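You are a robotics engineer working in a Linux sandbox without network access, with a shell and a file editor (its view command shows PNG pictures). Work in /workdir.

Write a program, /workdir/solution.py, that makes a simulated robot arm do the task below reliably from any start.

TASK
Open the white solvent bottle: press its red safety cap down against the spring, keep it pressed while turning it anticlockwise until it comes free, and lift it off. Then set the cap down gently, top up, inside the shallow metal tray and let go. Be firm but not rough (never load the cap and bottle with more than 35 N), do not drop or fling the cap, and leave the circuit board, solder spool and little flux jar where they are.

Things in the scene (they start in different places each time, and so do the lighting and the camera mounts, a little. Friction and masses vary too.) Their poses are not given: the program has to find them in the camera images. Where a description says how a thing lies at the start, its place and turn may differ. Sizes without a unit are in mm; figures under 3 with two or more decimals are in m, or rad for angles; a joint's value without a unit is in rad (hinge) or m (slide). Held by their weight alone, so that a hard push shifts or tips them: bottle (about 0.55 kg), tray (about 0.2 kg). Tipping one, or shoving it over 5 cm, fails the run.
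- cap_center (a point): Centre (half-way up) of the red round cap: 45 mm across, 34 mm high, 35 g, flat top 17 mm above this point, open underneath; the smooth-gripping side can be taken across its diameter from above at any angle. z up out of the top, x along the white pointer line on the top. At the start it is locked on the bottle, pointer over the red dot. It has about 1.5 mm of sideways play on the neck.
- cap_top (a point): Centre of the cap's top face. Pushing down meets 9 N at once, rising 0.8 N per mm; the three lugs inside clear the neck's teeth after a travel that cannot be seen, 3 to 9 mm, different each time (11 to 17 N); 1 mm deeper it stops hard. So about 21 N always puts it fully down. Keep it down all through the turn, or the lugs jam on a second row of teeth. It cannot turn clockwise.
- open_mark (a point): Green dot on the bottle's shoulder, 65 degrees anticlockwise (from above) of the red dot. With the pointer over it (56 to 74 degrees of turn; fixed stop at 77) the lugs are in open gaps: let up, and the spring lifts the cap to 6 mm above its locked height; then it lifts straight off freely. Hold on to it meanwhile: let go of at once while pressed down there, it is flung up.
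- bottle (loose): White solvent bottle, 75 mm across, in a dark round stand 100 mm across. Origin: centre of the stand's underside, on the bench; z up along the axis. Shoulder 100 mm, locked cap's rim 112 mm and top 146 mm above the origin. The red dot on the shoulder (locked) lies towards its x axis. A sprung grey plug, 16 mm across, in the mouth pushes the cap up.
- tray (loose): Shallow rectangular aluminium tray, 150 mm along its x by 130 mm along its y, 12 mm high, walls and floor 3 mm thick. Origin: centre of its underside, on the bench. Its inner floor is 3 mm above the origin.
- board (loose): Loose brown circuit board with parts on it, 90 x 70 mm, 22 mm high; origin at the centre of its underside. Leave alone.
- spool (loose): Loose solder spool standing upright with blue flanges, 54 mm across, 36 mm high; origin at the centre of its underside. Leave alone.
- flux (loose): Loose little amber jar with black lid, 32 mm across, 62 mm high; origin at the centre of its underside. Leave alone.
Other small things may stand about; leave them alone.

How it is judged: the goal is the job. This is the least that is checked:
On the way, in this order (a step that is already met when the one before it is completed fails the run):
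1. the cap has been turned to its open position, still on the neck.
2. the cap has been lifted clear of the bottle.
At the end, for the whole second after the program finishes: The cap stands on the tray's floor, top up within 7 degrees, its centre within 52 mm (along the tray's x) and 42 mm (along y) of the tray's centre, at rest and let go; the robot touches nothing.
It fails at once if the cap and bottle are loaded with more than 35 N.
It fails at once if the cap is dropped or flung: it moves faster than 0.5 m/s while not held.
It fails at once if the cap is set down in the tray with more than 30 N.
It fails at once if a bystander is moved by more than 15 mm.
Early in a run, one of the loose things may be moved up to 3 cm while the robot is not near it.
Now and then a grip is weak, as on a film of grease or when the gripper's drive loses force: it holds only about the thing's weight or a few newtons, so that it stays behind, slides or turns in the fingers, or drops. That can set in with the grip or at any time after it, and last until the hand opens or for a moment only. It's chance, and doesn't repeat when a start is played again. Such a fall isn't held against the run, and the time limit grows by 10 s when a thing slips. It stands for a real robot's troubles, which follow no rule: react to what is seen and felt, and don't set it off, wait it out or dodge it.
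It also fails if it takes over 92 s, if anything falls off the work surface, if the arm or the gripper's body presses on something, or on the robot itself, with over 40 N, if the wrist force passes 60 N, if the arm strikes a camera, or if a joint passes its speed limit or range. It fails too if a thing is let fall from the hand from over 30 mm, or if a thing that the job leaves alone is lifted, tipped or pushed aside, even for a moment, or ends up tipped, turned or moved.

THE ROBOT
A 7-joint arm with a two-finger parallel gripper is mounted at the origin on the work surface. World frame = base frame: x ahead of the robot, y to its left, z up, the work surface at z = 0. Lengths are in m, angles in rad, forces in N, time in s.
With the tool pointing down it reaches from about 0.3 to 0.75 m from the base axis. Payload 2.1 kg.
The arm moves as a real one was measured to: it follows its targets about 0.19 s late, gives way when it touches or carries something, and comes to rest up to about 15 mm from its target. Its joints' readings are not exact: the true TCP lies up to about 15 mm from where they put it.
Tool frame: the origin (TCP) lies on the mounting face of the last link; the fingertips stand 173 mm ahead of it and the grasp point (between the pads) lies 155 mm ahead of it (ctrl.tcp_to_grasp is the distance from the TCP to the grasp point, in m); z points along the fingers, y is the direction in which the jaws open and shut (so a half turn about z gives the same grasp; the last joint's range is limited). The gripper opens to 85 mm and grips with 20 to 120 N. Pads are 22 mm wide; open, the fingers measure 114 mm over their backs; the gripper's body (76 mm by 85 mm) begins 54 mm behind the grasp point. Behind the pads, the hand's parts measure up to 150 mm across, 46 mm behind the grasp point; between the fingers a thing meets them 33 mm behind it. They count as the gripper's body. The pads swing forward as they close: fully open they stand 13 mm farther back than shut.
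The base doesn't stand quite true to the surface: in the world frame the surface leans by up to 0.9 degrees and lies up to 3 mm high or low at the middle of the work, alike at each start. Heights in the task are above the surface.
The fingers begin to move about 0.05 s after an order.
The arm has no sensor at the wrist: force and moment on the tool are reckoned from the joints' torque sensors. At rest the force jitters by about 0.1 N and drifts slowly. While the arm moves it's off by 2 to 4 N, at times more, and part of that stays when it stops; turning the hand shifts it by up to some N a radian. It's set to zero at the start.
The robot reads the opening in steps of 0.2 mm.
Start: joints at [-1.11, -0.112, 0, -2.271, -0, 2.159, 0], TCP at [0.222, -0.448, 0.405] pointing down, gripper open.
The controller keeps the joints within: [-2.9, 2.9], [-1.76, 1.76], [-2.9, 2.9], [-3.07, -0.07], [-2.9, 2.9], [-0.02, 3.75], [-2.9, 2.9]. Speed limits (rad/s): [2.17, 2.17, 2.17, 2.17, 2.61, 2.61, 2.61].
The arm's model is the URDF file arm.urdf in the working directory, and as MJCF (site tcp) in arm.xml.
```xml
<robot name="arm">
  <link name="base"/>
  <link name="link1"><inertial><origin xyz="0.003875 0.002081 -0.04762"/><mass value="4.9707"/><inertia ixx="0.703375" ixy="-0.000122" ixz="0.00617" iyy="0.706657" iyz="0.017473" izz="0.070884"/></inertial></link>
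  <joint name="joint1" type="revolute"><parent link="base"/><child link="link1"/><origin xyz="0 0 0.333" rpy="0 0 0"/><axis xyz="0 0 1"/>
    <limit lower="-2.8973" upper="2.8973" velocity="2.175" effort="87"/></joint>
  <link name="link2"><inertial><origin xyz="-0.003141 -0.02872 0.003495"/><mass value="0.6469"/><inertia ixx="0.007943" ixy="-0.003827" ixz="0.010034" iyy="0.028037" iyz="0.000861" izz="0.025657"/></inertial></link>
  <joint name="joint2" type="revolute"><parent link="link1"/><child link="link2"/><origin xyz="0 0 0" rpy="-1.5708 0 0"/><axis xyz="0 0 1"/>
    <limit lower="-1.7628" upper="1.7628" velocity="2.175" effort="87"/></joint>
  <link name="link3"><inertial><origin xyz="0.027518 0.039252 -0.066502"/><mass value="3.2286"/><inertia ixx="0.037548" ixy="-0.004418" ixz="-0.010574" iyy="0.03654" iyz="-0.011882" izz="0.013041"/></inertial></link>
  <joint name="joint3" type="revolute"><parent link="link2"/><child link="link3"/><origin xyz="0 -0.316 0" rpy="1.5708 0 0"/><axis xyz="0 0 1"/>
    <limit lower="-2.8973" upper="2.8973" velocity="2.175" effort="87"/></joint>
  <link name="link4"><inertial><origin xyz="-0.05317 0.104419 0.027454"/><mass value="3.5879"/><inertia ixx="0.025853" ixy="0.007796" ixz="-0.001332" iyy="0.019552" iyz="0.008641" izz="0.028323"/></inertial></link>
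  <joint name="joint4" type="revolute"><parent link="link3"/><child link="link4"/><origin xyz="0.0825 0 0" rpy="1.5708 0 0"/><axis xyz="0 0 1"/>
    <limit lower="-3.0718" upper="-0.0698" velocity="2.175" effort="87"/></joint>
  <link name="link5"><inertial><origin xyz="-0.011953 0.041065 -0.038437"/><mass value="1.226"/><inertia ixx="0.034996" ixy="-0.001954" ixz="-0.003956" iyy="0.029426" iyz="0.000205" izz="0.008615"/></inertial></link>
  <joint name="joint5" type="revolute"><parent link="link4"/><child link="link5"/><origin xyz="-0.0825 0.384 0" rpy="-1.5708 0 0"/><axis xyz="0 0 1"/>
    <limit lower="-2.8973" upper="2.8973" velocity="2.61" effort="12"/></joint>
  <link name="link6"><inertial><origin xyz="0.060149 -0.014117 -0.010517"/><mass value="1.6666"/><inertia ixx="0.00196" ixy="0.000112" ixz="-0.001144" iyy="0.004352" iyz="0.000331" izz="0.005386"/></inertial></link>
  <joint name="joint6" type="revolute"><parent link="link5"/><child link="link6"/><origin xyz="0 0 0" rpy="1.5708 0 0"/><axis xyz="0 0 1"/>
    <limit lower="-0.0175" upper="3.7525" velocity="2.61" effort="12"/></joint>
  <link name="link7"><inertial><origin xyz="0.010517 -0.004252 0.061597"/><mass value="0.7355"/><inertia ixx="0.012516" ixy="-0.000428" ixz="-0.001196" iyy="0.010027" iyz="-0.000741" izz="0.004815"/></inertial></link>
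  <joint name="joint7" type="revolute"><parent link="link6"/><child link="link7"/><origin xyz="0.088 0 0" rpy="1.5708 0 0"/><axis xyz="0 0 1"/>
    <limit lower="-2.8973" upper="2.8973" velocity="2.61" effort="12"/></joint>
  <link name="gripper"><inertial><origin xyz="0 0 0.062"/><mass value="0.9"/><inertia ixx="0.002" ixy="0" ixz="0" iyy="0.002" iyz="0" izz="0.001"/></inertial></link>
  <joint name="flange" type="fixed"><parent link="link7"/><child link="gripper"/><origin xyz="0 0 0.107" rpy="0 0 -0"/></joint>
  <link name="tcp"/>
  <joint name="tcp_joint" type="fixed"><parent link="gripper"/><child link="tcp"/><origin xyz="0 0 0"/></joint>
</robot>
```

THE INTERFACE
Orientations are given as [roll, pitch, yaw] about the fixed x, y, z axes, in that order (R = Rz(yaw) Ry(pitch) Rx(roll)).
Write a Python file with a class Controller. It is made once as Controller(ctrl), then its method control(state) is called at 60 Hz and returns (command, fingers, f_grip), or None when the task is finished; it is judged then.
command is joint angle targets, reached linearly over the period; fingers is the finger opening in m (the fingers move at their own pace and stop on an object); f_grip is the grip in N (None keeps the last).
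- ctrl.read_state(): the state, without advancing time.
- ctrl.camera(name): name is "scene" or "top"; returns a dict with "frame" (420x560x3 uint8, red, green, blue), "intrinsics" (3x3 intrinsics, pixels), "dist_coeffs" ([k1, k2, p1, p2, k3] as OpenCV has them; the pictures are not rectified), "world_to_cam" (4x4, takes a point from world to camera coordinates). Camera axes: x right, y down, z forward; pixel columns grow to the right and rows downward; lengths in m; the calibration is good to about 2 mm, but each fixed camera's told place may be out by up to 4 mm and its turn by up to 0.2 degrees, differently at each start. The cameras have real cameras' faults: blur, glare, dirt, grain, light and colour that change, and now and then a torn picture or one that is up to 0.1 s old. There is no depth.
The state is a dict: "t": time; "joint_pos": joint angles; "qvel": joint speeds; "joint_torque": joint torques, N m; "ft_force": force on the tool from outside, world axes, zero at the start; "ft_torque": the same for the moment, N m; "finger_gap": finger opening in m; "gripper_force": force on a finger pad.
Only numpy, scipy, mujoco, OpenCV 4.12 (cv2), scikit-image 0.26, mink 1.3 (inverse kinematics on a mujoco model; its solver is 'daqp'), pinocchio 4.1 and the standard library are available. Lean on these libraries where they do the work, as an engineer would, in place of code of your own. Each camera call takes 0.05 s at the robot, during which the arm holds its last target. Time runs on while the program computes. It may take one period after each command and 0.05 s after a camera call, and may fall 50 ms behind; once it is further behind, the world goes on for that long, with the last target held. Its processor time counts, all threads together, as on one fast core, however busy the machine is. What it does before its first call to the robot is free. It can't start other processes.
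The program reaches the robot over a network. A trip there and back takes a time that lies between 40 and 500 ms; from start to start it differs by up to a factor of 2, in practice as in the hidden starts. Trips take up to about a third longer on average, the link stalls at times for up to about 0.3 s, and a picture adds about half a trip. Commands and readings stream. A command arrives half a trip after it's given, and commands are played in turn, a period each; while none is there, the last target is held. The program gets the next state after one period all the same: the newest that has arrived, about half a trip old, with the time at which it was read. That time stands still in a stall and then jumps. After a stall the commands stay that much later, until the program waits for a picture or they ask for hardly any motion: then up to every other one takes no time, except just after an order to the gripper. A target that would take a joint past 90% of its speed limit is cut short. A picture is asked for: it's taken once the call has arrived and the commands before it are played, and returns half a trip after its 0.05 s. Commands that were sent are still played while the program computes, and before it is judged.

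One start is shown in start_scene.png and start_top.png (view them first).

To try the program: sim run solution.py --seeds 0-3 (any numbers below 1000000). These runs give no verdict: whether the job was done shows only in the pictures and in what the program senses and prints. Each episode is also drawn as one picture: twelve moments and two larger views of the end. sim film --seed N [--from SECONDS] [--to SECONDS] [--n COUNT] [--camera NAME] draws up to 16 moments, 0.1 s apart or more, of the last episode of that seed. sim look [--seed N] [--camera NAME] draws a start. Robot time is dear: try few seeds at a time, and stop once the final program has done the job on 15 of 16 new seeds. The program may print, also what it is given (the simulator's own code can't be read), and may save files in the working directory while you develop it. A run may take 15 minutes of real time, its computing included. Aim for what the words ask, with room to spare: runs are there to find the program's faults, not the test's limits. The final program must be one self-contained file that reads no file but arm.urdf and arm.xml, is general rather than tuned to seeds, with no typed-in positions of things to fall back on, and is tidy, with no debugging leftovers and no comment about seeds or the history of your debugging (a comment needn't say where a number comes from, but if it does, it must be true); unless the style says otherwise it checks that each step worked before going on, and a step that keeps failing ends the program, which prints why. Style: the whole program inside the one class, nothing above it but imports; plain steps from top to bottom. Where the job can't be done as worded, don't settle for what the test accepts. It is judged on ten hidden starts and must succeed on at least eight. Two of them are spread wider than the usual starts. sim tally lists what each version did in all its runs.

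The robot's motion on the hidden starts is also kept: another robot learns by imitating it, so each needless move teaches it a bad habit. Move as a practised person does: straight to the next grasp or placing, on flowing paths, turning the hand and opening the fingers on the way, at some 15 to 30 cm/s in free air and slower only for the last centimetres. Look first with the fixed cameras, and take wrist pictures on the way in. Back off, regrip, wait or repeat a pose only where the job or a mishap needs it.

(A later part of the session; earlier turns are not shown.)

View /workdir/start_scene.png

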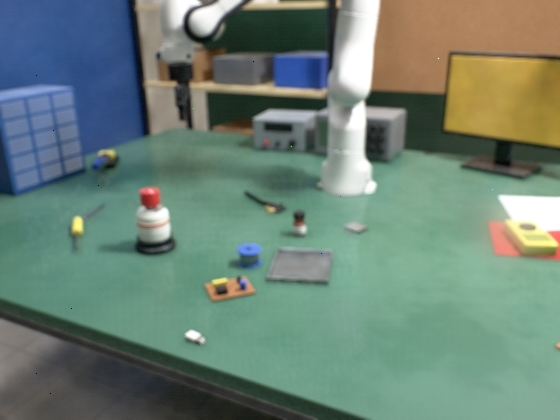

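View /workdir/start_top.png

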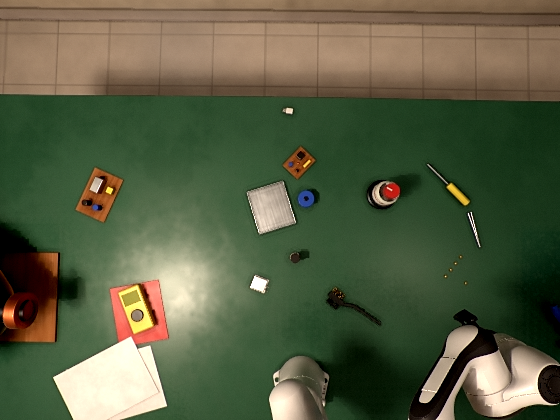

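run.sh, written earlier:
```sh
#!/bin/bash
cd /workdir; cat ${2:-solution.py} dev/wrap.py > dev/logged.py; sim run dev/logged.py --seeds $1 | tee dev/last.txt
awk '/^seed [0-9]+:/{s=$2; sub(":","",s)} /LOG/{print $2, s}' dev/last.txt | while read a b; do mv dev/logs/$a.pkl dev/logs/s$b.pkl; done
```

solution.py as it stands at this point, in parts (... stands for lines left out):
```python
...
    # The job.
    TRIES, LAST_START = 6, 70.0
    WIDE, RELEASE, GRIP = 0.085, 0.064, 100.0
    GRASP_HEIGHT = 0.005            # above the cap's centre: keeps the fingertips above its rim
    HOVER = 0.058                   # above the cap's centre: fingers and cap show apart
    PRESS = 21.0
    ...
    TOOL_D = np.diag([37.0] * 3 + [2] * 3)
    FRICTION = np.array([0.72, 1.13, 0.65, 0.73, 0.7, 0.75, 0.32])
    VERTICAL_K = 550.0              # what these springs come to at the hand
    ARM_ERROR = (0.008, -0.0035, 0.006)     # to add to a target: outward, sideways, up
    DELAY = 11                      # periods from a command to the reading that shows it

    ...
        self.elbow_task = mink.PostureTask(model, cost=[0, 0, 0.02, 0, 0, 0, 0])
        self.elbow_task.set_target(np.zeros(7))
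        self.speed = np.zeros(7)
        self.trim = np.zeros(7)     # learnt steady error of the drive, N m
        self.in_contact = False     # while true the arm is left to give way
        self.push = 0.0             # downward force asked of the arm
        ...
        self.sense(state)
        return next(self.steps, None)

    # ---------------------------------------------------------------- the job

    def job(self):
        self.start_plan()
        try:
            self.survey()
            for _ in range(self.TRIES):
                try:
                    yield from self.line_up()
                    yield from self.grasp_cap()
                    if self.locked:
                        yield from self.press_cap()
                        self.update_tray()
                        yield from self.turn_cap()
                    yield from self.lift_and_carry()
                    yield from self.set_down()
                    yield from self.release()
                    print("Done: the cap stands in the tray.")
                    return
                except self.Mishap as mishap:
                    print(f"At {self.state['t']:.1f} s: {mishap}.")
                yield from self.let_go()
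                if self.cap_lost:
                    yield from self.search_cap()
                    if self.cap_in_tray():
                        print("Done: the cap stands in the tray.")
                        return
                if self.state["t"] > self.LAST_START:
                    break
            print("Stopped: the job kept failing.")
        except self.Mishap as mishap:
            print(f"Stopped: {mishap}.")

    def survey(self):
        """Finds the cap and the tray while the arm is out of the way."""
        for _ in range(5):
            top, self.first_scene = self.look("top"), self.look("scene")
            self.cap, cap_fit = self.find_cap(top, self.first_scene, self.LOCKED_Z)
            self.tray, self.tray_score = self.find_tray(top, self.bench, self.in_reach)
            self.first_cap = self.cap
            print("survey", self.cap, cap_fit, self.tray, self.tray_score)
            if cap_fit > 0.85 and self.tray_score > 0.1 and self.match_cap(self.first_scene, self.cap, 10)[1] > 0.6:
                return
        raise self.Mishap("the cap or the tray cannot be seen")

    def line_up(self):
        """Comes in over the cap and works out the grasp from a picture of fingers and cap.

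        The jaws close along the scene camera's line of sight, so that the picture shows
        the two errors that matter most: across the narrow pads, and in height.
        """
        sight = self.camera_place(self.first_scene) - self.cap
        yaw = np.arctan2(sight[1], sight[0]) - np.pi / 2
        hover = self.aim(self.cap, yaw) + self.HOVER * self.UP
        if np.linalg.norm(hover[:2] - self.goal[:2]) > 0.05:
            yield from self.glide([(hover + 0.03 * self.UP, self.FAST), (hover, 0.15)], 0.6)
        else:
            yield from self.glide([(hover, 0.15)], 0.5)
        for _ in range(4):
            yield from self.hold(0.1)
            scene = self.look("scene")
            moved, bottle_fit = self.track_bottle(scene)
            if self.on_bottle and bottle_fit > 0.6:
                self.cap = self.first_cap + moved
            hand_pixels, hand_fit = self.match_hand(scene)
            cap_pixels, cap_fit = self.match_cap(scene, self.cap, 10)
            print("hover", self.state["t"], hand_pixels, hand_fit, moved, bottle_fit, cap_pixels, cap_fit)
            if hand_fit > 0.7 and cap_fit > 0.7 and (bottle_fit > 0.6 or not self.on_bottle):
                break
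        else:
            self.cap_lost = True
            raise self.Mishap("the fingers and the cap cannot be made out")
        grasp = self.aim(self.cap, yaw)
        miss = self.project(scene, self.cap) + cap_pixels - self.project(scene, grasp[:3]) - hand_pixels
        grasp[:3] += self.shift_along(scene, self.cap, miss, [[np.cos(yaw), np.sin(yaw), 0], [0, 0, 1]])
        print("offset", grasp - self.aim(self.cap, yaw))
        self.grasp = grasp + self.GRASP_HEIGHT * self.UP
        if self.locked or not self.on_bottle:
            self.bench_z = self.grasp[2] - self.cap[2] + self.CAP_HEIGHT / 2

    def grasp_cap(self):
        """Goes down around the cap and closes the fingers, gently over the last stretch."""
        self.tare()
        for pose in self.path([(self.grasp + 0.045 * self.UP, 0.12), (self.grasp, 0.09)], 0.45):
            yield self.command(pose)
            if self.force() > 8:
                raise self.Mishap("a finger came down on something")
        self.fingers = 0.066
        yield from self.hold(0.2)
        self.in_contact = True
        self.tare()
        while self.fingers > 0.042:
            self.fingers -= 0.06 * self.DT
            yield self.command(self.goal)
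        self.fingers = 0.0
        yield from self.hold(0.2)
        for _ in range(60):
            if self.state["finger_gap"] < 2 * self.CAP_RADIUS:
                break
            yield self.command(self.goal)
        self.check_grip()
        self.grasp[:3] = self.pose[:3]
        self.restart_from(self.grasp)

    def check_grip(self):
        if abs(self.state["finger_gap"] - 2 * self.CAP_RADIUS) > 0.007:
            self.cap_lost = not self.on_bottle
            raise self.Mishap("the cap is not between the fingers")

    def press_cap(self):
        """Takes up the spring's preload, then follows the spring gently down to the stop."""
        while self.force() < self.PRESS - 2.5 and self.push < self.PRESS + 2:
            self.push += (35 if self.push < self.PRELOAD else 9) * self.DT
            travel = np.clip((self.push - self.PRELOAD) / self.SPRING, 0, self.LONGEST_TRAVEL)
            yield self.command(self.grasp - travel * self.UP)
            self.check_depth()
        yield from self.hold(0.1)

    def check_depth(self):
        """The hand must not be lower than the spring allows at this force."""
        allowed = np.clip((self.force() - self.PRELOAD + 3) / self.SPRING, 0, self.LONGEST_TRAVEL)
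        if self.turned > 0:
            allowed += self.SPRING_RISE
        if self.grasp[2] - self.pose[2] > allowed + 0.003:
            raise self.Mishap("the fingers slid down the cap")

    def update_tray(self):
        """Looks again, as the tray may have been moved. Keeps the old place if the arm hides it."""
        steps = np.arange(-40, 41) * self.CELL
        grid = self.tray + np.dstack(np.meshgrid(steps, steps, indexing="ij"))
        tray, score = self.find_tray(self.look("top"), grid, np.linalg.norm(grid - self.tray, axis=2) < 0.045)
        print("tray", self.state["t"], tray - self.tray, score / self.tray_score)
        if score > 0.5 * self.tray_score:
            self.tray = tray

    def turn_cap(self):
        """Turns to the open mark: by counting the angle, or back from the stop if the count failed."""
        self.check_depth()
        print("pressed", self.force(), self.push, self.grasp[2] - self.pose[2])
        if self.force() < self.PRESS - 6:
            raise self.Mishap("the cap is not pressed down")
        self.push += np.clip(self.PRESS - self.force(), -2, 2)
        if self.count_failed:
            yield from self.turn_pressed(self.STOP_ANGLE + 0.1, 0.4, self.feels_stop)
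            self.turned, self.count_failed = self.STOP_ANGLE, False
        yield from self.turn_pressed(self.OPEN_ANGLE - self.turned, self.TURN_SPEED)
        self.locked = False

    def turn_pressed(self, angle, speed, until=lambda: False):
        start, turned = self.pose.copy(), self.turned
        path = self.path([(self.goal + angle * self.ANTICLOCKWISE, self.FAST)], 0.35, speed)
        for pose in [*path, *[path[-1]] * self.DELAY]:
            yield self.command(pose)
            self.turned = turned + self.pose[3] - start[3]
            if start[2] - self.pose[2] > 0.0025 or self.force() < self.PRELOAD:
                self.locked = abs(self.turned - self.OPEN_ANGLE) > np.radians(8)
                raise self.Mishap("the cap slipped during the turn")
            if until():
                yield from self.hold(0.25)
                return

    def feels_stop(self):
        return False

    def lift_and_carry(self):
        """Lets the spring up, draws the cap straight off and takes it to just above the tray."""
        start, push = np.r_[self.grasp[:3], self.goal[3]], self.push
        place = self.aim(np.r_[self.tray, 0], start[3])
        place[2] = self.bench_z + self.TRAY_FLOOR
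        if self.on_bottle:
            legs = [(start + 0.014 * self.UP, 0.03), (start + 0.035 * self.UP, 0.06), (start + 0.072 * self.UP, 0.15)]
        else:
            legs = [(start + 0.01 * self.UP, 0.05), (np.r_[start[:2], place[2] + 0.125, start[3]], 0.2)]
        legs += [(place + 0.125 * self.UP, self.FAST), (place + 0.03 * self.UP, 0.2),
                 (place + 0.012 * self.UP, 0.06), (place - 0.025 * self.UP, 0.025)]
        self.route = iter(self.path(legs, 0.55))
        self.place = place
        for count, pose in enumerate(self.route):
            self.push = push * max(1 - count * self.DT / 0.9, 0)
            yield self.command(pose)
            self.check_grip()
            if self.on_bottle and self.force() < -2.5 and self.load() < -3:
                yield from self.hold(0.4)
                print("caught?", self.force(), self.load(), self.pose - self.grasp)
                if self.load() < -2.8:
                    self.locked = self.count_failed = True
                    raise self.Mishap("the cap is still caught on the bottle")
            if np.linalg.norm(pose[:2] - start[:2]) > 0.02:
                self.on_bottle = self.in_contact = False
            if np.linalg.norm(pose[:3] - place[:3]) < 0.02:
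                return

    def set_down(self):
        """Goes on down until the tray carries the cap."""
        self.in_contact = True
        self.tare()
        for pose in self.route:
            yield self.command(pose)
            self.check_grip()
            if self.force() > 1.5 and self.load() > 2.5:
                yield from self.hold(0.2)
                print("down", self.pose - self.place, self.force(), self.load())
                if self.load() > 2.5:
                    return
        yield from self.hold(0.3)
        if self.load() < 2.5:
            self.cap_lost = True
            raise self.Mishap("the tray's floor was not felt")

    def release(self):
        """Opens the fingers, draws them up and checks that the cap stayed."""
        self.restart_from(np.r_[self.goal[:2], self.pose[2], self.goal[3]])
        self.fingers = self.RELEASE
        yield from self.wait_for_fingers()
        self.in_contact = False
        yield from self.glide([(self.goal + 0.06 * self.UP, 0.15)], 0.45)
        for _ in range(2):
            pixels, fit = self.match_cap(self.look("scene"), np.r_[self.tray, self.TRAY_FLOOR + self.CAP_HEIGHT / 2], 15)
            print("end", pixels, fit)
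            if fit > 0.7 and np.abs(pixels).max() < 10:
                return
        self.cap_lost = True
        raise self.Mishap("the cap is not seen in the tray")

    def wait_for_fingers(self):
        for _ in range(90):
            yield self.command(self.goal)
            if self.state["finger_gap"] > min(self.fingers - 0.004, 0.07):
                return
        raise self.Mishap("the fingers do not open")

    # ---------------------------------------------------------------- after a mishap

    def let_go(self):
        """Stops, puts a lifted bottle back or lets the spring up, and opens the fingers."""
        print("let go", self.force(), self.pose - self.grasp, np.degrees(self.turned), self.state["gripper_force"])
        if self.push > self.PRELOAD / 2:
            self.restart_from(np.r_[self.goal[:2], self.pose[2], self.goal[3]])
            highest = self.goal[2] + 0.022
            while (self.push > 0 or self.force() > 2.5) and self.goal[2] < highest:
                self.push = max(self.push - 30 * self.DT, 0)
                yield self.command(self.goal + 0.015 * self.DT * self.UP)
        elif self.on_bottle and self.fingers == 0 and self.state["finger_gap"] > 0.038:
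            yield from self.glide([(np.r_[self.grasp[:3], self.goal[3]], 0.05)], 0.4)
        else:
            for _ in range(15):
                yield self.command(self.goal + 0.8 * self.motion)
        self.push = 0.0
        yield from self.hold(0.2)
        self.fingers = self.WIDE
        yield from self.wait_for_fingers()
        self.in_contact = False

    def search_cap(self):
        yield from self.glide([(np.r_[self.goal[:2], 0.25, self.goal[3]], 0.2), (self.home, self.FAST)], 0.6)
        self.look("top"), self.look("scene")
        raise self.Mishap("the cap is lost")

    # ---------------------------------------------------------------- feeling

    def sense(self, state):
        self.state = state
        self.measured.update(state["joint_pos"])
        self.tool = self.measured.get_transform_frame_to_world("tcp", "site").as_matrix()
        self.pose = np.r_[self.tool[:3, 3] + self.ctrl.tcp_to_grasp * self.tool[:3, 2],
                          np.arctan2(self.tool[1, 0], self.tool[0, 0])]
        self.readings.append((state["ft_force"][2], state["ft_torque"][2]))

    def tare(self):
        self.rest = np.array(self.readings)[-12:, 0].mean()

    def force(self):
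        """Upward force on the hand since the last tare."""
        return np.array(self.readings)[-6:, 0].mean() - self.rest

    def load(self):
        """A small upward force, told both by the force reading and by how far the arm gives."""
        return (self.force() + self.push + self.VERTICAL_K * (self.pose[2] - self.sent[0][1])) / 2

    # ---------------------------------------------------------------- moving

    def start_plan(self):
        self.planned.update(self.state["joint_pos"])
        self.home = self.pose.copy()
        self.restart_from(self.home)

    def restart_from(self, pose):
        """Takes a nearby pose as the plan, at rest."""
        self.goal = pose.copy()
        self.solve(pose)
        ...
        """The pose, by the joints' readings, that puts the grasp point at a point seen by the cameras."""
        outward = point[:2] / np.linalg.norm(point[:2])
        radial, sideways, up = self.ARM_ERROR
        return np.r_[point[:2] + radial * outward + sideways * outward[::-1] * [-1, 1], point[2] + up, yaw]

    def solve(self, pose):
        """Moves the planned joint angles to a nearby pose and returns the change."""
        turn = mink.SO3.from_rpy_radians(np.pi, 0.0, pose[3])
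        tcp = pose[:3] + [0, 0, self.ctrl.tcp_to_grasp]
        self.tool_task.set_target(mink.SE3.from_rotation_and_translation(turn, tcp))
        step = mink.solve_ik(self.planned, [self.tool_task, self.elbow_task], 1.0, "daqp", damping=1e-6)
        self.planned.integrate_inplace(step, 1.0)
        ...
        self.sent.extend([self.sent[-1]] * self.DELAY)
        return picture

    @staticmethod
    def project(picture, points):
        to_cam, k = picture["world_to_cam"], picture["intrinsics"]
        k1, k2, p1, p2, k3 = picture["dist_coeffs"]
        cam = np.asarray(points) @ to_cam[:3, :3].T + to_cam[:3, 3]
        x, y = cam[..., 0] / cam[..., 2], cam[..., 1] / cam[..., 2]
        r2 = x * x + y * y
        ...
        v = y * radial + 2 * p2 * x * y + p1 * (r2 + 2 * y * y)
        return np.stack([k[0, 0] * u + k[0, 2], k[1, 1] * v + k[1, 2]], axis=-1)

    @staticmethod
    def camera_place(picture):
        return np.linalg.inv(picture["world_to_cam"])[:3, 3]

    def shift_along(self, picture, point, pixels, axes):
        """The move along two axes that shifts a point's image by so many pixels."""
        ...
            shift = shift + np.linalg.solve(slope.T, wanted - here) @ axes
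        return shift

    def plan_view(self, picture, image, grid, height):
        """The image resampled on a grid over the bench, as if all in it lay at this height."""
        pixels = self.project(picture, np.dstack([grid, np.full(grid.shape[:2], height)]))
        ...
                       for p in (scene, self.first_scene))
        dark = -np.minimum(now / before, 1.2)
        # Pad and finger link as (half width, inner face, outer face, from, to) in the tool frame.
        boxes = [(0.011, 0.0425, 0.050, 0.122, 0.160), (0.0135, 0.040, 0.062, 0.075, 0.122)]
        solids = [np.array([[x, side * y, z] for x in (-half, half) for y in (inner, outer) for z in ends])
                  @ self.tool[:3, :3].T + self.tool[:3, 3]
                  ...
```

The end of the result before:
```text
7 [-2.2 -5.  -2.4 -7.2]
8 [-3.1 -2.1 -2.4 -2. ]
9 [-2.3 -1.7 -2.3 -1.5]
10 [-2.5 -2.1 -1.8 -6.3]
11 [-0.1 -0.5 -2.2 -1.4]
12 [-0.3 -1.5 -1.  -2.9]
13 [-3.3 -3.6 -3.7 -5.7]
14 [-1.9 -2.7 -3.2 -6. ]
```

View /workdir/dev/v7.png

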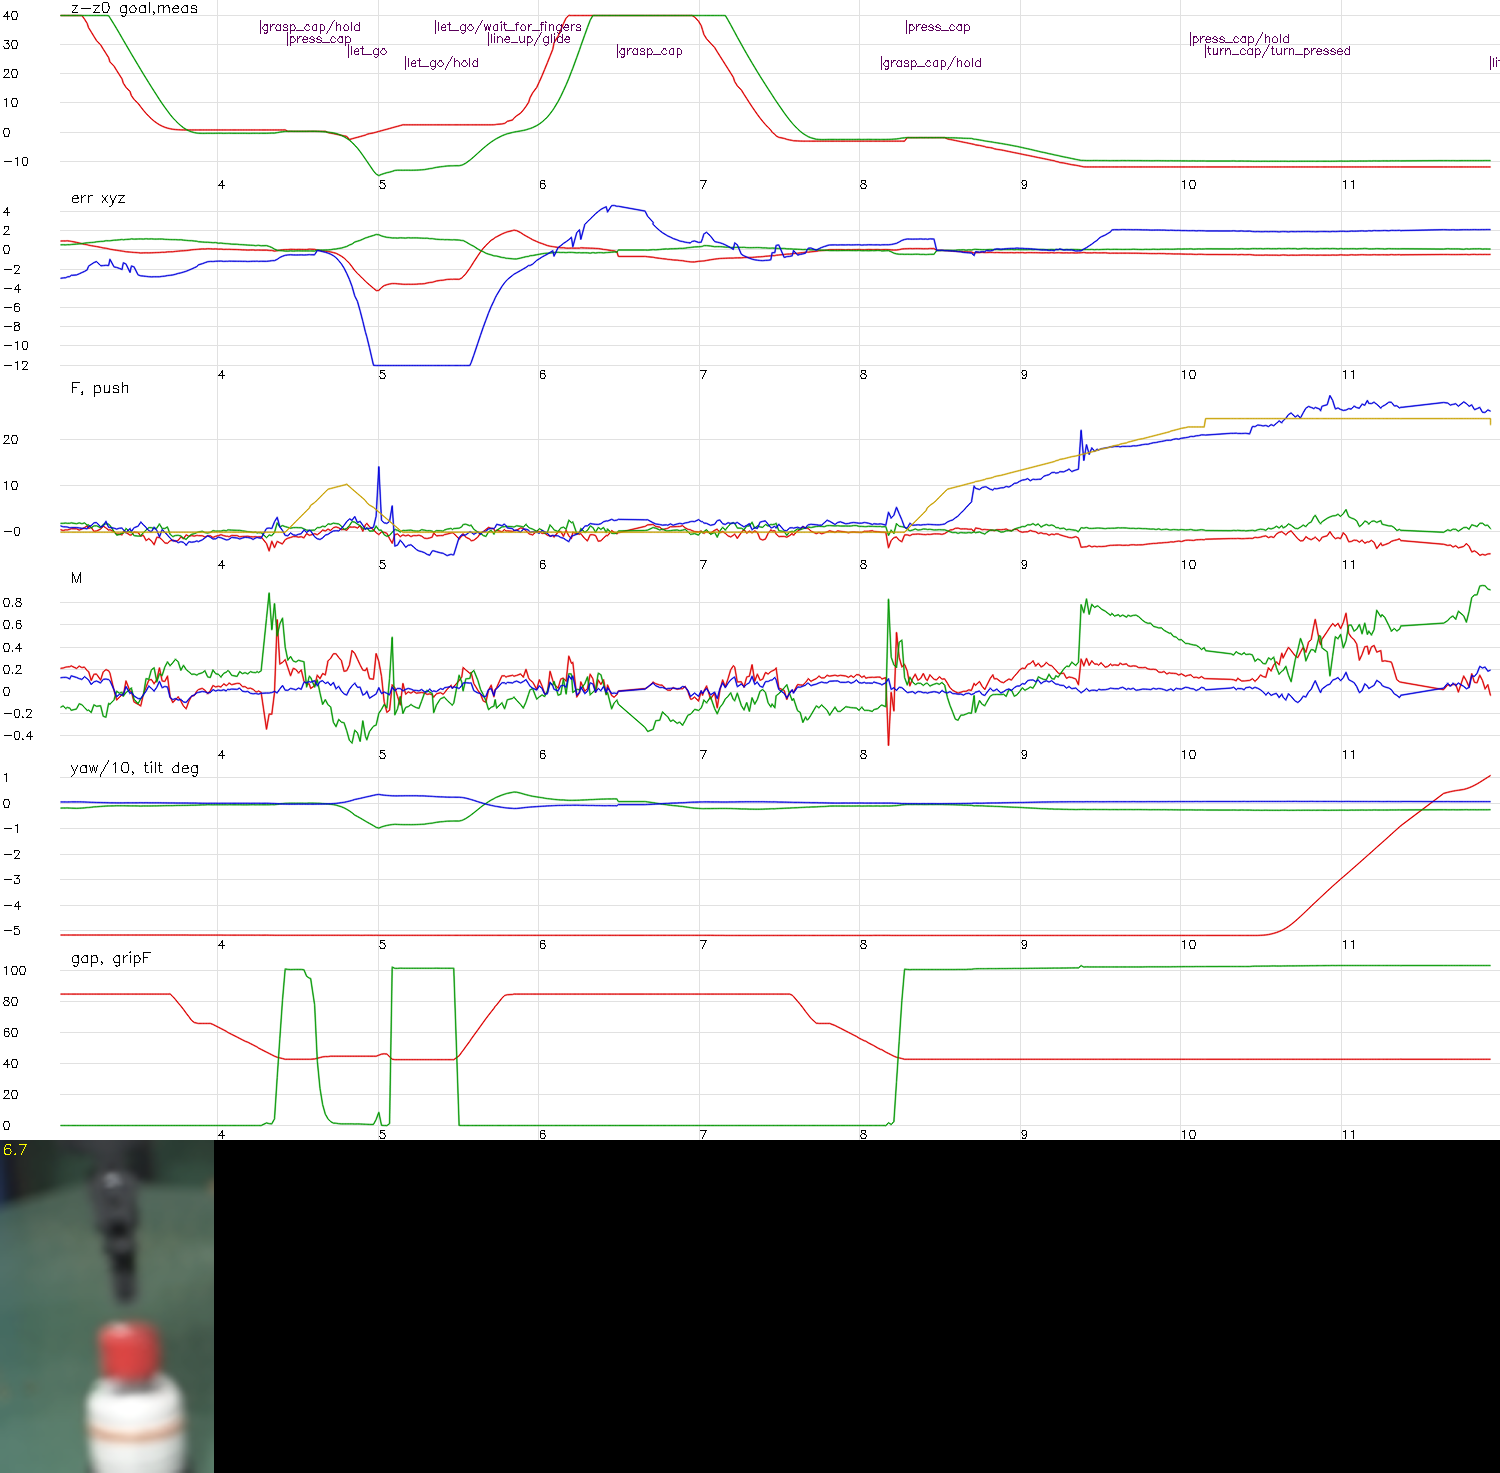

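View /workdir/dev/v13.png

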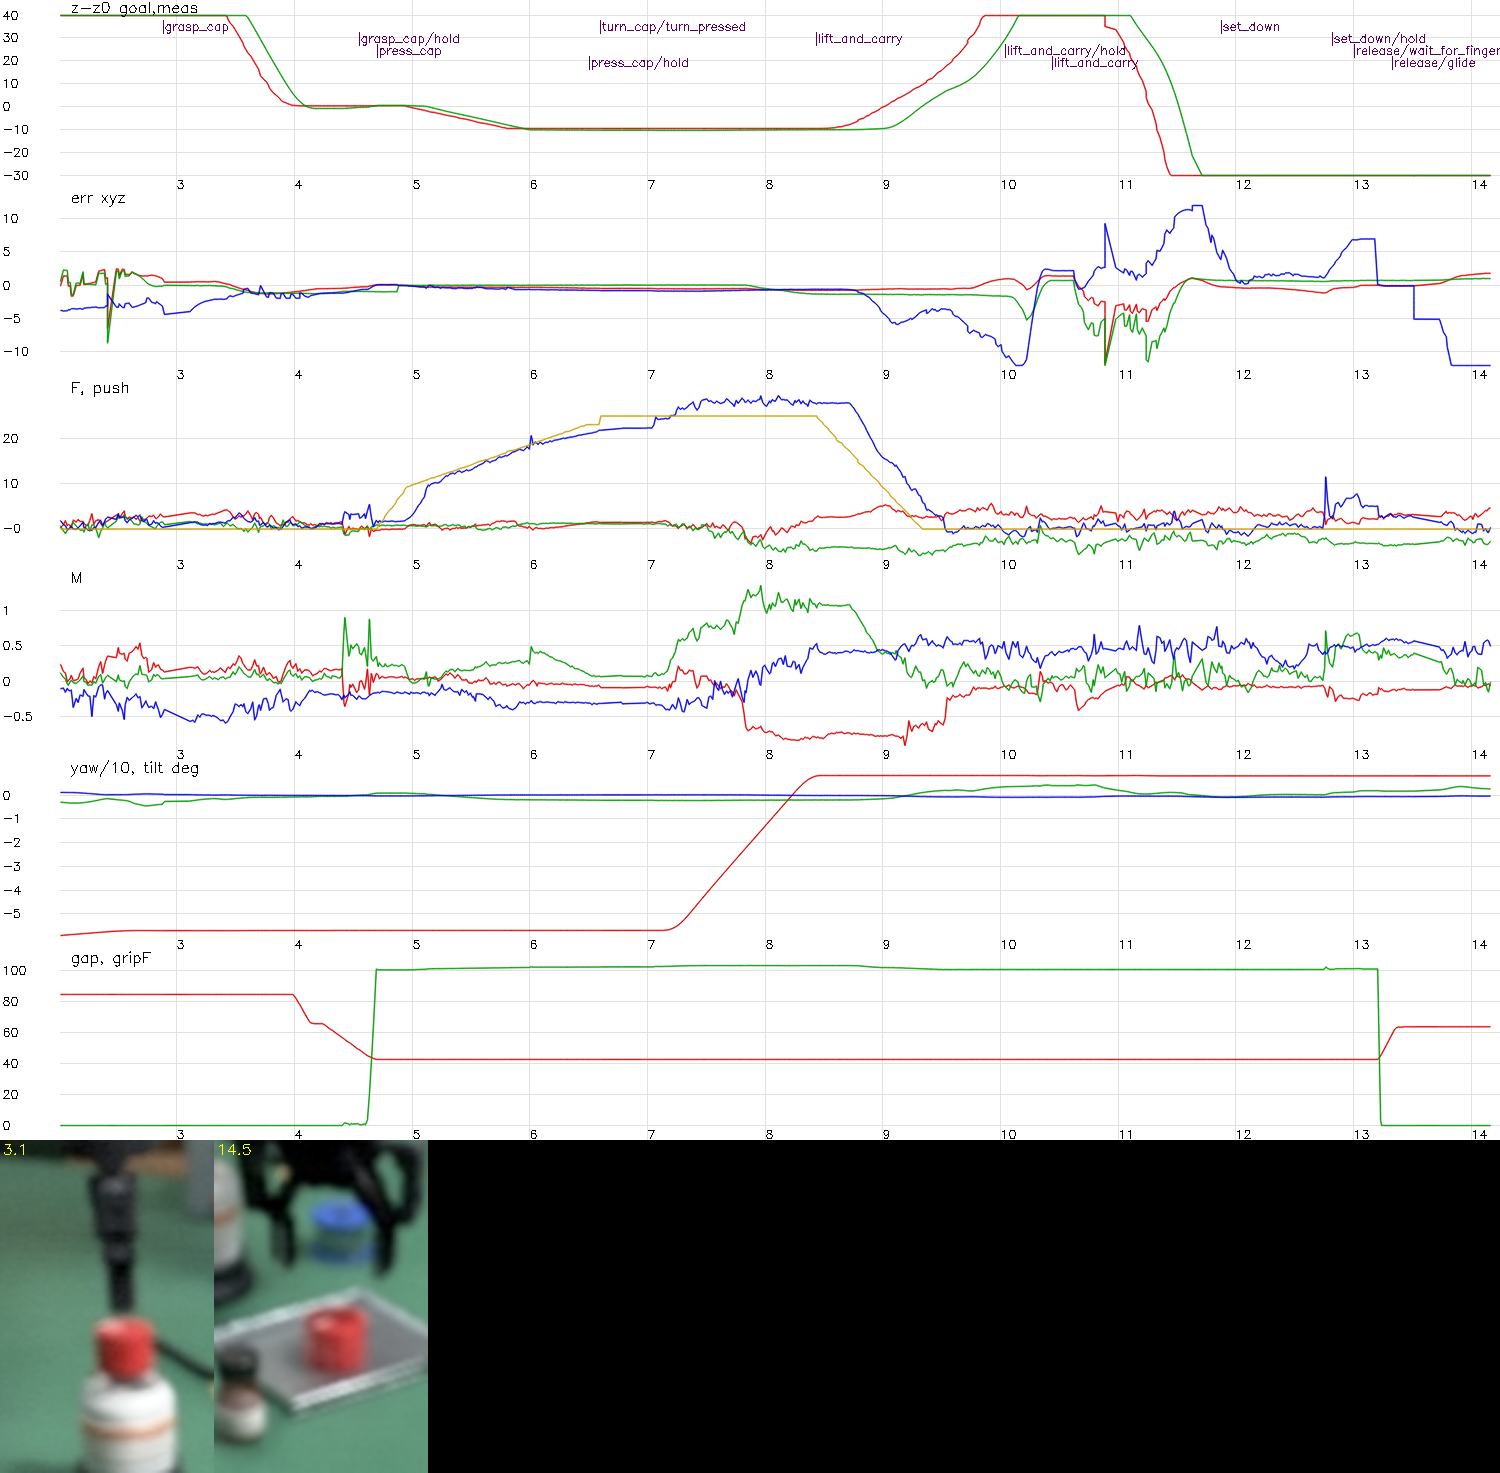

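```bash
cd /workdir; python - <<'E'
s=open('solution.py').read()
a=s.index("    # ---------------------------------------------------------------- the job"); b=s.index("    # ---------------------------------------------------------------- feeling")
s=s[:a]+'''    # ---------------------------------------------------------------- the job

    def job(self):
        self.start_plan()
        try:
            self.survey([self.LOCKED_Z])
            for _ in range(self.TRIES):
                try:
                    if self.on_bottle:
                        yield from self.line_up_over_bottle()
                    else:
                        yield from self.line_up_over_bench()
                    yield from self.grasp_cap()
                    self.update_tray()
                    if self.locked:
                        yield from self.press_cap()
                        yield from self.turn_cap()
                    yield from self.lift_and_carry()
                    yield from self.set_down()
                    yield from self.release()
                    break
                except self.Mishap as mishap:
                    print(f"At {self.state['t']:.1f} s: {mishap}.")
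                yield from self.let_go()
                if self.state["t"] > self.LAST_START:
                    raise self.Mishap("there is no time for another try")
                if self.cap_lost:
                    yield from self.search_cap()
                    if not self.on_bottle and np.linalg.norm(self.cap[:2] - self.tray) < 0.03:
                        break
            else:
                raise self.Mishap(f"{self.TRIES} tries have failed")
            print("Done: the cap stands in the tray.")
        except self.Mishap as mishap:
            print(f"Stopped: {mishap}.")

    def survey(self, heights):
        """With the arm out of the way, finds the tray, and the cap at one of these heights."""
        for _ in range(5):
            self.top, self.scene = self.look("top"), self.look("scene")
            self.tray, self.tray_score = self.find_tray(self.top, self.bench, self.in_reach)
            for height in heights:
                self.cap, top_fit = self.find_cap(self.top, self.scene, height)
                pixels, scene_fit = self.match_cap(self.scene, self.cap, 10)
                print("survey", self.cap, top_fit, pixels, scene_fit, self.tray, self.tray_score)
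                if self.tray_score > 0.1 and top_fit > 0.8 and scene_fit > 0.6 and abs(pixels[0]) < 7:
                    return
        raise self.Mishap("the cap or the tray cannot be seen")

    def line_up_over_bottle(self):
        """Comes in over the cap and works out the grasp from a picture of fingers and cap.

        The jaws close along the scene camera's line of sight, so that the picture shows
        the two errors that matter most: across the narrow pads, and in height.
        """
        sight = np.linalg.inv(self.scene["world_to_cam"])[:3, 3] - self.cap
        yaw = np.arctan2(sight[1], sight[0]) - np.pi / 2
        across_and_up = [[np.cos(yaw), np.sin(yaw), 0], [0, 0, 1]]
        hover = self.aim(self.cap, yaw) + self.HOVER * self.UP
        if np.linalg.norm(hover[:2] - self.goal[:2]) > 0.05:
            yield from self.glide([(hover + 0.03 * self.UP, self.FAST), (hover, 0.15)], 0.6)
        else:
            yield from self.glide([(hover, 0.15)], 0.5)
        previous = np.zeros(3)
        for _ in range(5):
            scene = self.look("scene")
            moved, bottle_fit = self.track_bottle(scene)
            cap = self.cap + moved
            grasp = self.aim(cap, yaw)
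            hand_pixels, hand_fit = self.match_hand(scene)
            cap_pixels, cap_fit = self.match_cap(scene, cap, 10)
            miss = self.project(scene, cap) + cap_pixels - self.project(scene, grasp[:3]) - hand_pixels
            error = self.shift_along(scene, cap, miss, across_and_up)
            print("hover", self.state["t"], hand_pixels, hand_fit, moved, bottle_fit, cap_pixels, cap_fit, error)
            # A large error is believed only when a second picture shows it too.
            if min(bottle_fit, hand_fit, cap_fit) > 0.6:
                if np.linalg.norm(error - previous) < 0.008:
                    break
                previous = error
            yield from self.hold(0.1)
        else:
            self.cap_lost = True
            raise self.Mishap("the fingers and the cap cannot be made out")
        self.grasp = grasp + np.r_[error, 0] + self.GRASP_HEIGHT * self.UP
        self.bottle = cap[:2]
        if self.turned == 0:
            self.aim_error = np.r_[error, 0]

    def grasp_cap(self):
        """Goes down around the cap and closes the fingers, gently over the last stretch."""
        self.tare()
        for pose in self.path([(self.grasp + 0.045 * self.UP, 0.12), (self.grasp, 0.09)], 0.45):
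            if pose[2] < self.grasp[2] + 0.004:
                self.fingers = 0.066
            yield self.command(pose)
            if self.force() > 8:
                raise self.Mishap("a finger came down on something")
        while self.fingers > 0.042:
            self.fingers -= 0.055 * self.DT
            self.in_contact = self.fingers < 0.052
            yield self.command(self.goal)
            if not self.in_contact:
                self.tare()
        self.fingers = 0.0
        yield from self.hold(0.05)

    def update_tray(self):
        """Looks again, as the tray may have been moved. Keeps the old place if the arm hides it."""
        grid = self.grid_around(self.tray, 40)
        tray, score = self.find_tray(self.look("top"), grid, np.linalg.norm(grid - self.tray, axis=2) < 0.045)
        print("tray", self.state["t"], tray - self.tray, score / self.tray_score, self.state["gripper_force"])
        if score > 0.5 * self.tray_score:
            self.tray = tray

    def confirm_grip(self):
        for _ in range(40):
            if self.state["gripper_force"] > 0.8 * self.GRIP:
                break
            yield self.command(self.goal)
        self.check_grip()
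        self.grasp[:3] = self.pose[:3]
        self.restart_from(self.grasp)

    def check_grip(self, firm=True):
        if abs(self.state["finger_gap"] - 2 * self.CAP_RADIUS) > 0.007:
            self.cap_lost = not self.on_bottle
            raise self.Mishap("the cap is not between the fingers")
        if firm and self.state["gripper_force"] < 0.6 * self.GRIP:
            raise self.Mishap("the grip is weak")

    def press_cap(self):
        """Takes up the spring's preload, then follows the spring gently down to the stop."""
        head_start = self.SPRING_RISE if self.turned else 0.0
        while self.force() < self.PRESS - 3 and self.push < self.PRESS:
            self.push += (35 if self.push < self.PRELOAD else 9) * self.DT
            travel = np.clip((self.push - self.PRELOAD) / self.SPRING, 0, self.LONGEST_TRAVEL)
            yield self.command(self.grasp - travel * self.UP)
            self.check_grip()
            allowed = np.clip((self.force() - self.PRELOAD + 3) / self.SPRING, 0, self.LONGEST_TRAVEL)
            if self.grasp[2] - self.pose[2] > head_start + allowed + 0.003:
                raise self.Mishap("the fingers slid down the cap")
        yield from self.hold(0.1)
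        print("pressed", self.force(), self.push, self.grasp[2] - self.pose[2])
        if self.force() < self.PRESS - 8:
            raise self.Mishap("the cap is not pressed down")

    def turn_cap(self):
        """Turns to the open mark: by counting the angle, or back from the stop if the count failed."""
        if self.count_failed:
            yield from self.turn_pressed(np.radians(45), self.TURN_SPEED / 2)
            self.turned, self.count_failed = self.STOP_ANGLE, False
        yield from self.turn_pressed(self.OPEN_ANGLE - self.turned, self.TURN_SPEED)

    def turn_pressed(self, angle, speed):
        start, turned = self.pose.copy(), self.turned
        path = self.path([(self.goal + angle * self.ANTICLOCKWISE, self.FAST)], 0.35, speed)
        for pose in [*path, *[path[-1]] * 4]:
            yield self.command(pose)
            self.turned = turned + self.pose[3] - start[3]
            self.locked = abs(self.turned - self.OPEN_ANGLE) > np.radians(8)
            self.check_grip()
            if start[2] - self.pose[2] > 0.003 or self.force() < self.PRELOAD:
                raise self.Mishap("the cap slipped during the turn")
        self.turned, self.locked = turned + angle, False

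    def lift_and_carry(self):
        """Lets the spring up, draws the cap straight off and takes it to just above the tray."""
        start, push = np.r_[self.grasp[:3], self.goal[3]], self.push
        place = self.bench_grasp(self.tray, start[3]) + self.TRAY_FLOOR * self.UP
        if self.on_bottle:
            legs = [(start + 0.014 * self.UP, 0.03), (start + 0.035 * self.UP, 0.06), (start + 0.072 * self.UP, 0.15)]
        else:
            legs = [(start + 0.01 * self.UP, 0.05), (start + 0.18 * self.UP, 0.2)]
        legs += [(place + 0.125 * self.UP, self.FAST), (place + 0.028 * self.UP, 0.2),
                 (place + 0.008 * self.UP, 0.06), (place - 0.02 * self.UP, 0.025)]
        self.route = iter(self.path(legs, 0.55))
        self.place = place
        for count, pose in enumerate(self.route):
            self.push = push * max(1 - count * self.DT / 0.9, 0)
            yield self.command(pose)
            # A weak grip is renewed while the cap can still be put back; after that it is carried on.
            self.check_grip(firm=self.on_bottle and pose[2] < start[2] + 0.02)
            if self.on_bottle and self.force() < -3.3 and self.load() < -4.5:
                yield from self.hold(0.4)
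                print("caught?", self.force(), self.load(), self.pose - self.grasp)
                if self.load() < -3:
                    self.locked = self.count_failed = True
                    raise self.Mishap("the cap is still caught on the bottle")
            if np.linalg.norm(pose[:3] - start[:3]) > 0.075:
                self.on_bottle = self.in_contact = False
            if np.linalg.norm(pose[:2] - place[:2]) < 0.001 and 0 < pose[2] - place[2] < 0.015 and self.motion[2] < 0:
                return

    def set_down(self):
        """Goes on down until the tray carries the cap."""
        self.in_contact = True
        self.tare()
        for pose in self.route:
            yield self.command(pose)
            self.check_grip(firm=False)
            if self.force() > 1.5 and self.load() > 2.5:
                yield from self.hold(0.2)
                print("down", self.pose - self.place, self.force(), self.load())
                if self.load() > 2.5:
                    return
        yield from self.hold(0.3)
        if self.load() < 2.5:
            self.cap_lost = True
            raise self.Mishap("the tray's floor was not felt")

    def release(self):
        """Opens the fingers, draws them up and checks that the cap stayed."""
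        self.restart_from(np.r_[self.goal[:2], self.pose[2], self.goal[3]])
        yield from self.open_fingers(self.RELEASE)
        yield from self.glide([(self.goal + 0.06 * self.UP, 0.15)], 0.45)
        centre = np.r_[self.tray, self.TRAY_FLOOR + self.CAP_HEIGHT / 2]
        for _ in range(2):
            pixels, fit = self.match_cap(self.look("scene"), centre, 15)
            print("end", pixels, fit)
            if fit > 0.7 and np.abs(pixels).max() < 10:
                return
        self.cap_lost = True
        raise self.Mishap("the cap is not seen in the tray")

    def open_fingers(self, gap):
        self.fingers = gap
        for _ in range(90):
            yield self.command(self.goal)
            if self.state["finger_gap"] > 2 * self.CAP_RADIUS + 0.008:
                self.in_contact = False
                return
        raise self.Mishap("the fingers do not open")

    # ---------------------------------------------------------------- after a mishap

    def let_go(self):
        """Stops and opens the fingers; on the bottle, only once they neither press nor lift."""
        print("let go", self.force(), self.pose - self.grasp, np.degrees(self.turned), self.state["gripper_force"])
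        self.push = 0.0
        if self.on_bottle and self.fingers == 0 and self.state["finger_gap"] > 2 * self.CAP_RADIUS - 0.007:
            seat = self.grasp[2] + self.SPRING_RISE
            if self.goal[2] > seat:
                yield from self.glide([(np.r_[self.grasp[:2], seat, self.goal[3]], 0.05)], 0.3)
            yield from self.hold(0.25)
            for _ in range(120):
                if abs(self.force()) < 2 or (self.force() > 0 and self.goal[2] > seat + 0.002):
                    break
                yield self.command(self.goal + np.sign(self.force()) * 0.02 * self.DT * self.UP)
        else:
            for _ in range(15):
                yield self.command(self.goal + 0.8 * self.motion)
        yield from self.open_fingers(self.WIDE)

    def search_cap(self):
        """Clears the view and finds a cap that has got away."""
        yield from self.glide([(np.r_[self.goal[:2], self.home[2], self.goal[3]], 0.2), (self.home, self.FAST)], 0.6)
        self.survey([self.CAP_HEIGHT / 2, self.LOCKED_Z])
        self.cap_lost = False
        self.on_bottle = self.cap[2] == self.LOCKED_Z
        if not self.on_bottle:
            self.locked = False
            if not self.shows_pointer(self.top):
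                raise self.Mishap("the cap has fallen and does not stand top up")

    def line_up_over_bench(self):
        """Comes in over a fallen cap with the jaws turned to where the bench is clearest."""
        to_bottle = self.bottle - self.cap[:2]
        grid = self.grid_around(self.cap[:2], 20)
        view = np.log(self.plan_view(self.top, self.top["frame"].astype(np.float32), grid, 0.01) + 20)
        clutter = cv2.morphologyEx(cv2.GaussianBlur(view, (0, 0), 1), cv2.MORPH_GRADIENT, np.ones((3, 3))).sum(axis=2)
        choices = []
        for yaw in np.radians(np.arange(-90, 90, 15)):
            axes = np.array([[np.cos(yaw), -np.sin(yaw)], [np.sin(yaw), np.cos(yaw)]])
            across, along = np.moveaxis(np.abs((grid - self.cap[:2]) @ axes), 2, 0)
            # The hand, 76 by 150 mm, must pass the bottle, 75 mm across.
            if np.linalg.norm(np.maximum(np.abs(to_bottle @ axes) - [0.038, 0.075], 0)) > 0.045:
                choices.append((clutter[(across < 0.02) & (along > 0.036) & (along < 0.075)].mean(), yaw))
        print("choices", np.round(choices, 2).T)
        if not choices:
            raise self.Mishap("the cap lies too close to the bottle")
        self.grasp = self.bench_grasp(self.cap[:2], min(choices)[1])
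        above = np.r_[self.grasp[:2], self.home[2] - 0.04, self.grasp[3]]
        yield from self.glide([(above, self.FAST), (self.grasp + 0.05 * self.UP, 0.2)], 0.6)

    def shows_pointer(self, top):
        return True

'''+s[b:]
def rep(a,b):
    global s
    assert a in s,a
    s=s.replace(a,b)
rep("                    self.update_tray()\n","                    self.update_tray()\n                    yield from self.confirm_grip()\n")
rep('''    @staticmethod
    def camera_place(picture):
        return np.linalg.inv(picture["world_to_cam"])[:3, 3]

''','')
rep("self.first_scene","self.scene"); rep("self.first_cap","self.cap")
rep("0.122, 0.160)","0.122, 0.157)")
rep("GRASP_HEIGHT = 0.005","GRASP_HEIGHT = 0.006")
rep("(0.008, -0.0035, 0.006)     # to add to a target: outward, sideways, up","(0.008, -0.0035, 0.010)     # to add to a target: outward, sideways, up\n    BENCH_SLOPE = -0.012            # rise along y")
rep("""        return np.r_[point[:2] + radial * outward + sideways * outward[::-1] * [-1, 1], point[2] + up, yaw]
""","""        return np.r_[point[:2] + radial * outward + sideways * outward[::-1] * [-1, 1],
                     point[2] + up + self.BENCH_SLOPE * point[1], yaw]

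    def bench_grasp(self, place, yaw):
        \"\"\"The pose that holds a cap standing on the bench at this place.\"\"\"
        return self.aim(np.r_[place, self.CAP_HEIGHT / 2 + self.GRASP_HEIGHT], yaw) + self.aim_error
""")
rep("    def plan_view(","""    def grid_around(self, place, cells):
        steps = np.arange(-cells, cells + 1) * self.CELL
        return place + np.dstack(np.meshgrid(steps, steps, indexing="ij"))

    def plan_view(""")
rep("self.trim = np.zeros(7)     # learnt steady error of the drive, N m","self.trim = np.array([0, -1.7, 0, 0.8, 0, 0.2, 0])     # the drive's steady error, refined on the way")
open('solution.py','w').write(s)
# fault: drop the cap once during the carry
p=s.replace("""            # A weak grip is renewed""","""            if not hasattr(self,'dropped') and np.linalg.norm(pose[:2]-start[:2])>0.1 and (np.linalg.norm(pose[:2]-place[:2])<0.09):
                self.dropped=count; self.fingers=0.052
            if hasattr(self,'dropped') and self.fingers>0 and count>self.dropped+15: self.fingers=0.0
            # A weak grip is renewed""")
open('dev/probe.py','w').write(p)
E
dev/run.sh 15-17 dev/probe.py | grep -v -e LOG
```

```text
seed 15: ran (57.18 s, 0.76 s of it while the program computed)
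  peaks (forces smoothed over 0.04 s; joint_speed as a share of its limit): {'wrist_N': 22.42, 'joint_speed': 0.4}
  printed:
    survey [0.50797443 0.18151715 0.129     ] 0.9879148602485657 [-1.25  0.5 ] 0.886458694934845 [ 0.5  -0.28] 0.42581826
    hover 3.9333 [3.25 3.75] 0.9498857855796814 [0. 0. 0.] 0.9986159801483154 [-1.25  0.75] 0.8852109313011169 [ 0.00219617 -0.00580948  0.00114831]
    tray 5.6417 [0.02  0.012] 0.9839592 100.89364457639022
    pressed 19.220016405090075 20.883333333333304 0.009410550442589566
    At 12.6 s: the cap is not between the fingers.
    let go 0.6791125738544612 [ 0.00851898 -0.45153606  0.01293408  1.13500251] 65.0 0.0
    survey [ 0.50322763 -0.31621632  0.017     ] 0.917499840259552 [ 0.75 -3.  ] 0.8818709850311279 [ 0.52  -0.268] 0.31153116
    choices [[ 0.49  0.28  0.13  0.06  0.05  0.06  0.07  0.14  0.23  0.44  0.65  0.68]
     [-1.57 -1.31 -1.05 -0.79 -0.52 -0.26  0.    0.26  0.52  0.79  1.05  1.31]]
    tray 20.8417 [ 0.008 -0.008] 0.4576431 65.68509006683598
    At 20.9 s: the cap is not between the fingers.
    let go 0.4818337286420271 [ 4.86255379e-04 -7.46355072e-05  2.04865551e-03 -2.00697408e-03] 65.0 98.80601546406979
    survey [ 0.49525277 -0.31390024  0.017     ] 0.8955418467521667 [ 0.75 -3.25] 0.9016051888465881 [ 0.54 -0.28] 0.2692916
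    choices [[ 0.24  0.11  0.05  0.04  0.04  0.05  0.13  0.4   0.73  0.77  0.69  0.39]
     [-1.57 -1.31 -1.05 -0.79 -0.52 -0.26  0.    0.26  0.52  0.79  1.05  1.31]]
    tray 28.7833 [0.    0.016] 0.52418625 48.21437773061916
    At 28.8 s: the cap is not between the fingers.
    let go 2.380112994001724 [ 0.00024125 -0.0002269   0.00172109  0.00221587] 65.0 97.94142182450742
    survey [ 0.49520212 -0.31852852  0.017     ] 0.9009089469909668 [ 1. -3.] 0.8867369294166565 [ 0.54  -0.284] 0.2825887
    choices [[ 0.2   0.1   0.05  0.04  0.04  0.06  0.14  0.43  0.74  0.79  0.71  0.38]
     [-1.57 -1.31 -1.05 -0.79 -0.52 -0.26  0.    0.26  0.52  0.79  1.05  1.31]]
    tray 36.6583 [0.    0.004] 0.5447979 100.51882187664887
    At 36.7 s: the cap is not between the fingers.
    let go 0.5134699781266749 [ 3.32988379e-04  2.05778386e-04  3.02607870e-04 -5.13202476e-05] 65.0 100.51882187664887
    survey [ 0.49435366 -0.32168339  0.017     ] 0.9090248942375183 [ 0.5  -3.25] 0.8863363265991211 [ 0.54  -0.292] 0.28554386
    choices [[ 0.23  0.1   0.05  0.04  0.04  0.05  0.12  0.47  0.78  0.81  0.72  0.38]
     [-1.57 -1.31 -1.05 -0.79 -0.52 -0.26  0.    0.26  0.52  0.79  1.05  1.31]]
    tray 44.3167 [0.    0.008] 0.556606 68.72028026406497
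    At 44.3 s: the cap is not between the fingers.
    let go 0.3192668251265496 [ 5.25693941e-04  5.74722695e-05  1.48932992e-03 -3.17676232e-05] 65.0 98.84286296088248
    survey [ 0.4943535  -0.32568345  0.017     ] 0.8987467885017395 [ 1.   -3.25] 0.8869619369506836 [ 0.54  -0.292] 0.28730994
    choices [[ 0.21  0.1   0.05  0.05  0.04  0.05  0.14  0.46  0.8   0.87  0.79  0.42]
     [-1.57 -1.31 -1.05 -0.79 -0.52 -0.26  0.    0.26  0.52  0.79  1.05  1.31]]
    tray 51.9833 [0.    0.004] 0.57870024 96.90709132002667
    At 52.0 s: the cap is not between the fingers.
    let go 0.5384372589002466 [ 2.43116025e-04 -3.52663138e-05  1.77561666e-03 -6.52518070e-04] 65.0 96.90709132002667
    survey [ 0.49291092 -0.32906457  0.017     ] 0.908507227897644 [ 0.75 -3.  ] 0.8875911831855774 [ 0.54  -0.296] 0.2858545
    Stopped: 6 tries have failed.
seed 16: ran (29.02 s, 0.22 s of it while the program computed)
  peaks (forces smoothed over 0.04 s; joint_speed as a share of its limit): {'wrist_N': 19.8, 'joint_speed': 0.39}
  printed:
    survey [ 0.61275026 -0.18878938  0.129     ] 0.9577321410179138 [0.5  0.75] 0.8047308325767517 [0.472 0.284] 0.3518454
    hover 3.125 [5. 5.] 0.9436089992523193 [0. 0. 0.] 0.9699579477310181 [0.5  1.25] 0.8086700439453125 [ 0.0005299  -0.00063167 -0.00169872]
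    tray 4.8417 [-0.012 -0.02 ] 1.0636957 100.97382970154285
    pressed 19.632193935767962 18.33333333333333 0.010737838181368475
    At 11.5 s: the cap is not between the fingers.
    let go 2.026336635341259 [-1.48682439e-01  4.52322187e-01 -1.93109017e-05  1.13295752e+00] 65.0 0.0
    survey [0.44637425 0.29768036 0.017     ] 0.9728473424911499 [-0.25  3.  ] 0.9082856178283691 [0.46  0.264] 0.23233628
    choices [[ 0.58  0.53  0.63  0.68  0.63  0.49  0.42  0.38  0.33  0.32  0.41  0.52]
     [-1.57 -1.31 -1.05 -0.79 -0.52 -0.26  0.    0.26  0.52  0.79  1.05  1.31]]
    tray 23.0 [ 0.004 -0.004] 1.0097768 101.07420770062163
    down [ 0.00100199 -0.00014865  0.001382   -0.00117934] 3.917027224919903 4.328269629552187
    end [0.5  4.25] 0.9232000708580017
    Done: the cap stands in the tray.
seed 17: ran (30.14 s, 0.2 s of it while the program computed)
  peaks (forces smoothed over 0.04 s; joint_speed as a share of its limit): {'wrist_N': 20.17, 'joint_speed': 0.4}
  printed:
    survey [0.54320646 0.27023431 0.129     ] 0.9710479378700256 [-3.75  2.25] 0.8854580521583557 [ 0.452 -0.148] 0.47572824
    hover 4.1667 [1.75 3.5 ] 0.9139256477355957 [0. 0. 0.] 0.9966444969177246 [-3.75  1.75] 0.911212682723999 [ 0.00262389 -0.00860369 -0.00034504]
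    hover 4.3833 [1.5 3.5] 0.9143193364143372 [0. 0. 0.] 0.9989174008369446 [-3.75  2.5 ] 0.8729044795036316 [ 0.00245391 -0.00804633 -0.001948  ]
    tray 6.2167 [ 0.004 -0.016] 0.9397042 95.10735704563558
    At 6.3 s: the grip is weak.
    let go 1.3216159157856842 [ 1.16080588e-05 -1.78766225e-05  7.99323186e-06 -1.64633465e-03] 0.0 55.80264633405022
    hover 7.6667 [1.5 3.5] 0.9168577194213867 [-0.00248007 -0.00028251  0.        ] 0.987763524055481 [-3.75  2.75] 0.8562714457511902 [ 0.0024563  -0.00805416 -0.00250023]
    hover 7.9 [1.5 3.5] 0.919715166091919 [-0.00248007 -0.00028251  0.        ] 0.9884384274482727 [-3.75  2.5 ] 0.8654008507728577 [ 0.00246455 -0.00808122 -0.00195399]
    tray 9.6417 [0. 0.] 0.94735014 100.84289191218431
    pressed 19.191519974605697 18.483333333333327 0.009560226633525404
    At 16.2 s: the cap is not between the fingers.
    let go 1.761029752878537 [-0.08629603 -0.43568319  0.01285352  1.13413085] 65.0 0.0
    survey [ 0.46161317 -0.20100295  0.017     ] 0.9844281673431396 [-2.5   0.25] 0.9343509674072266 [ 0.456 -0.16 ] 0.33575615
    choices [[ 0.47  0.46  0.51  0.45  0.37  0.32  0.33  0.32  0.34  0.41  0.5   0.55]
     [-1.57 -1.31 -1.05 -0.79 -0.52 -0.26  0.    0.26  0.52  0.79  1.05  1.31]]
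    tray 24.3583 [-0.016  0.02 ] 0.4813593 100.79750131233595
    down [ 0.00083255 -0.00125383  0.00078599 -0.00563269] 4.726792108007713 4.229543722712883
    end [-4.5  0.5] 0.9434694647789001
    Done: the cap stands in the tray.
seed 15 drawn, picture: /workdir/pics/film_24_15.png
seed 16 drawn, picture: /workdir/pics/film_24_16.png
seed 17 drawn, picture: /workdir/pics/film_24_17.png
3 run
```

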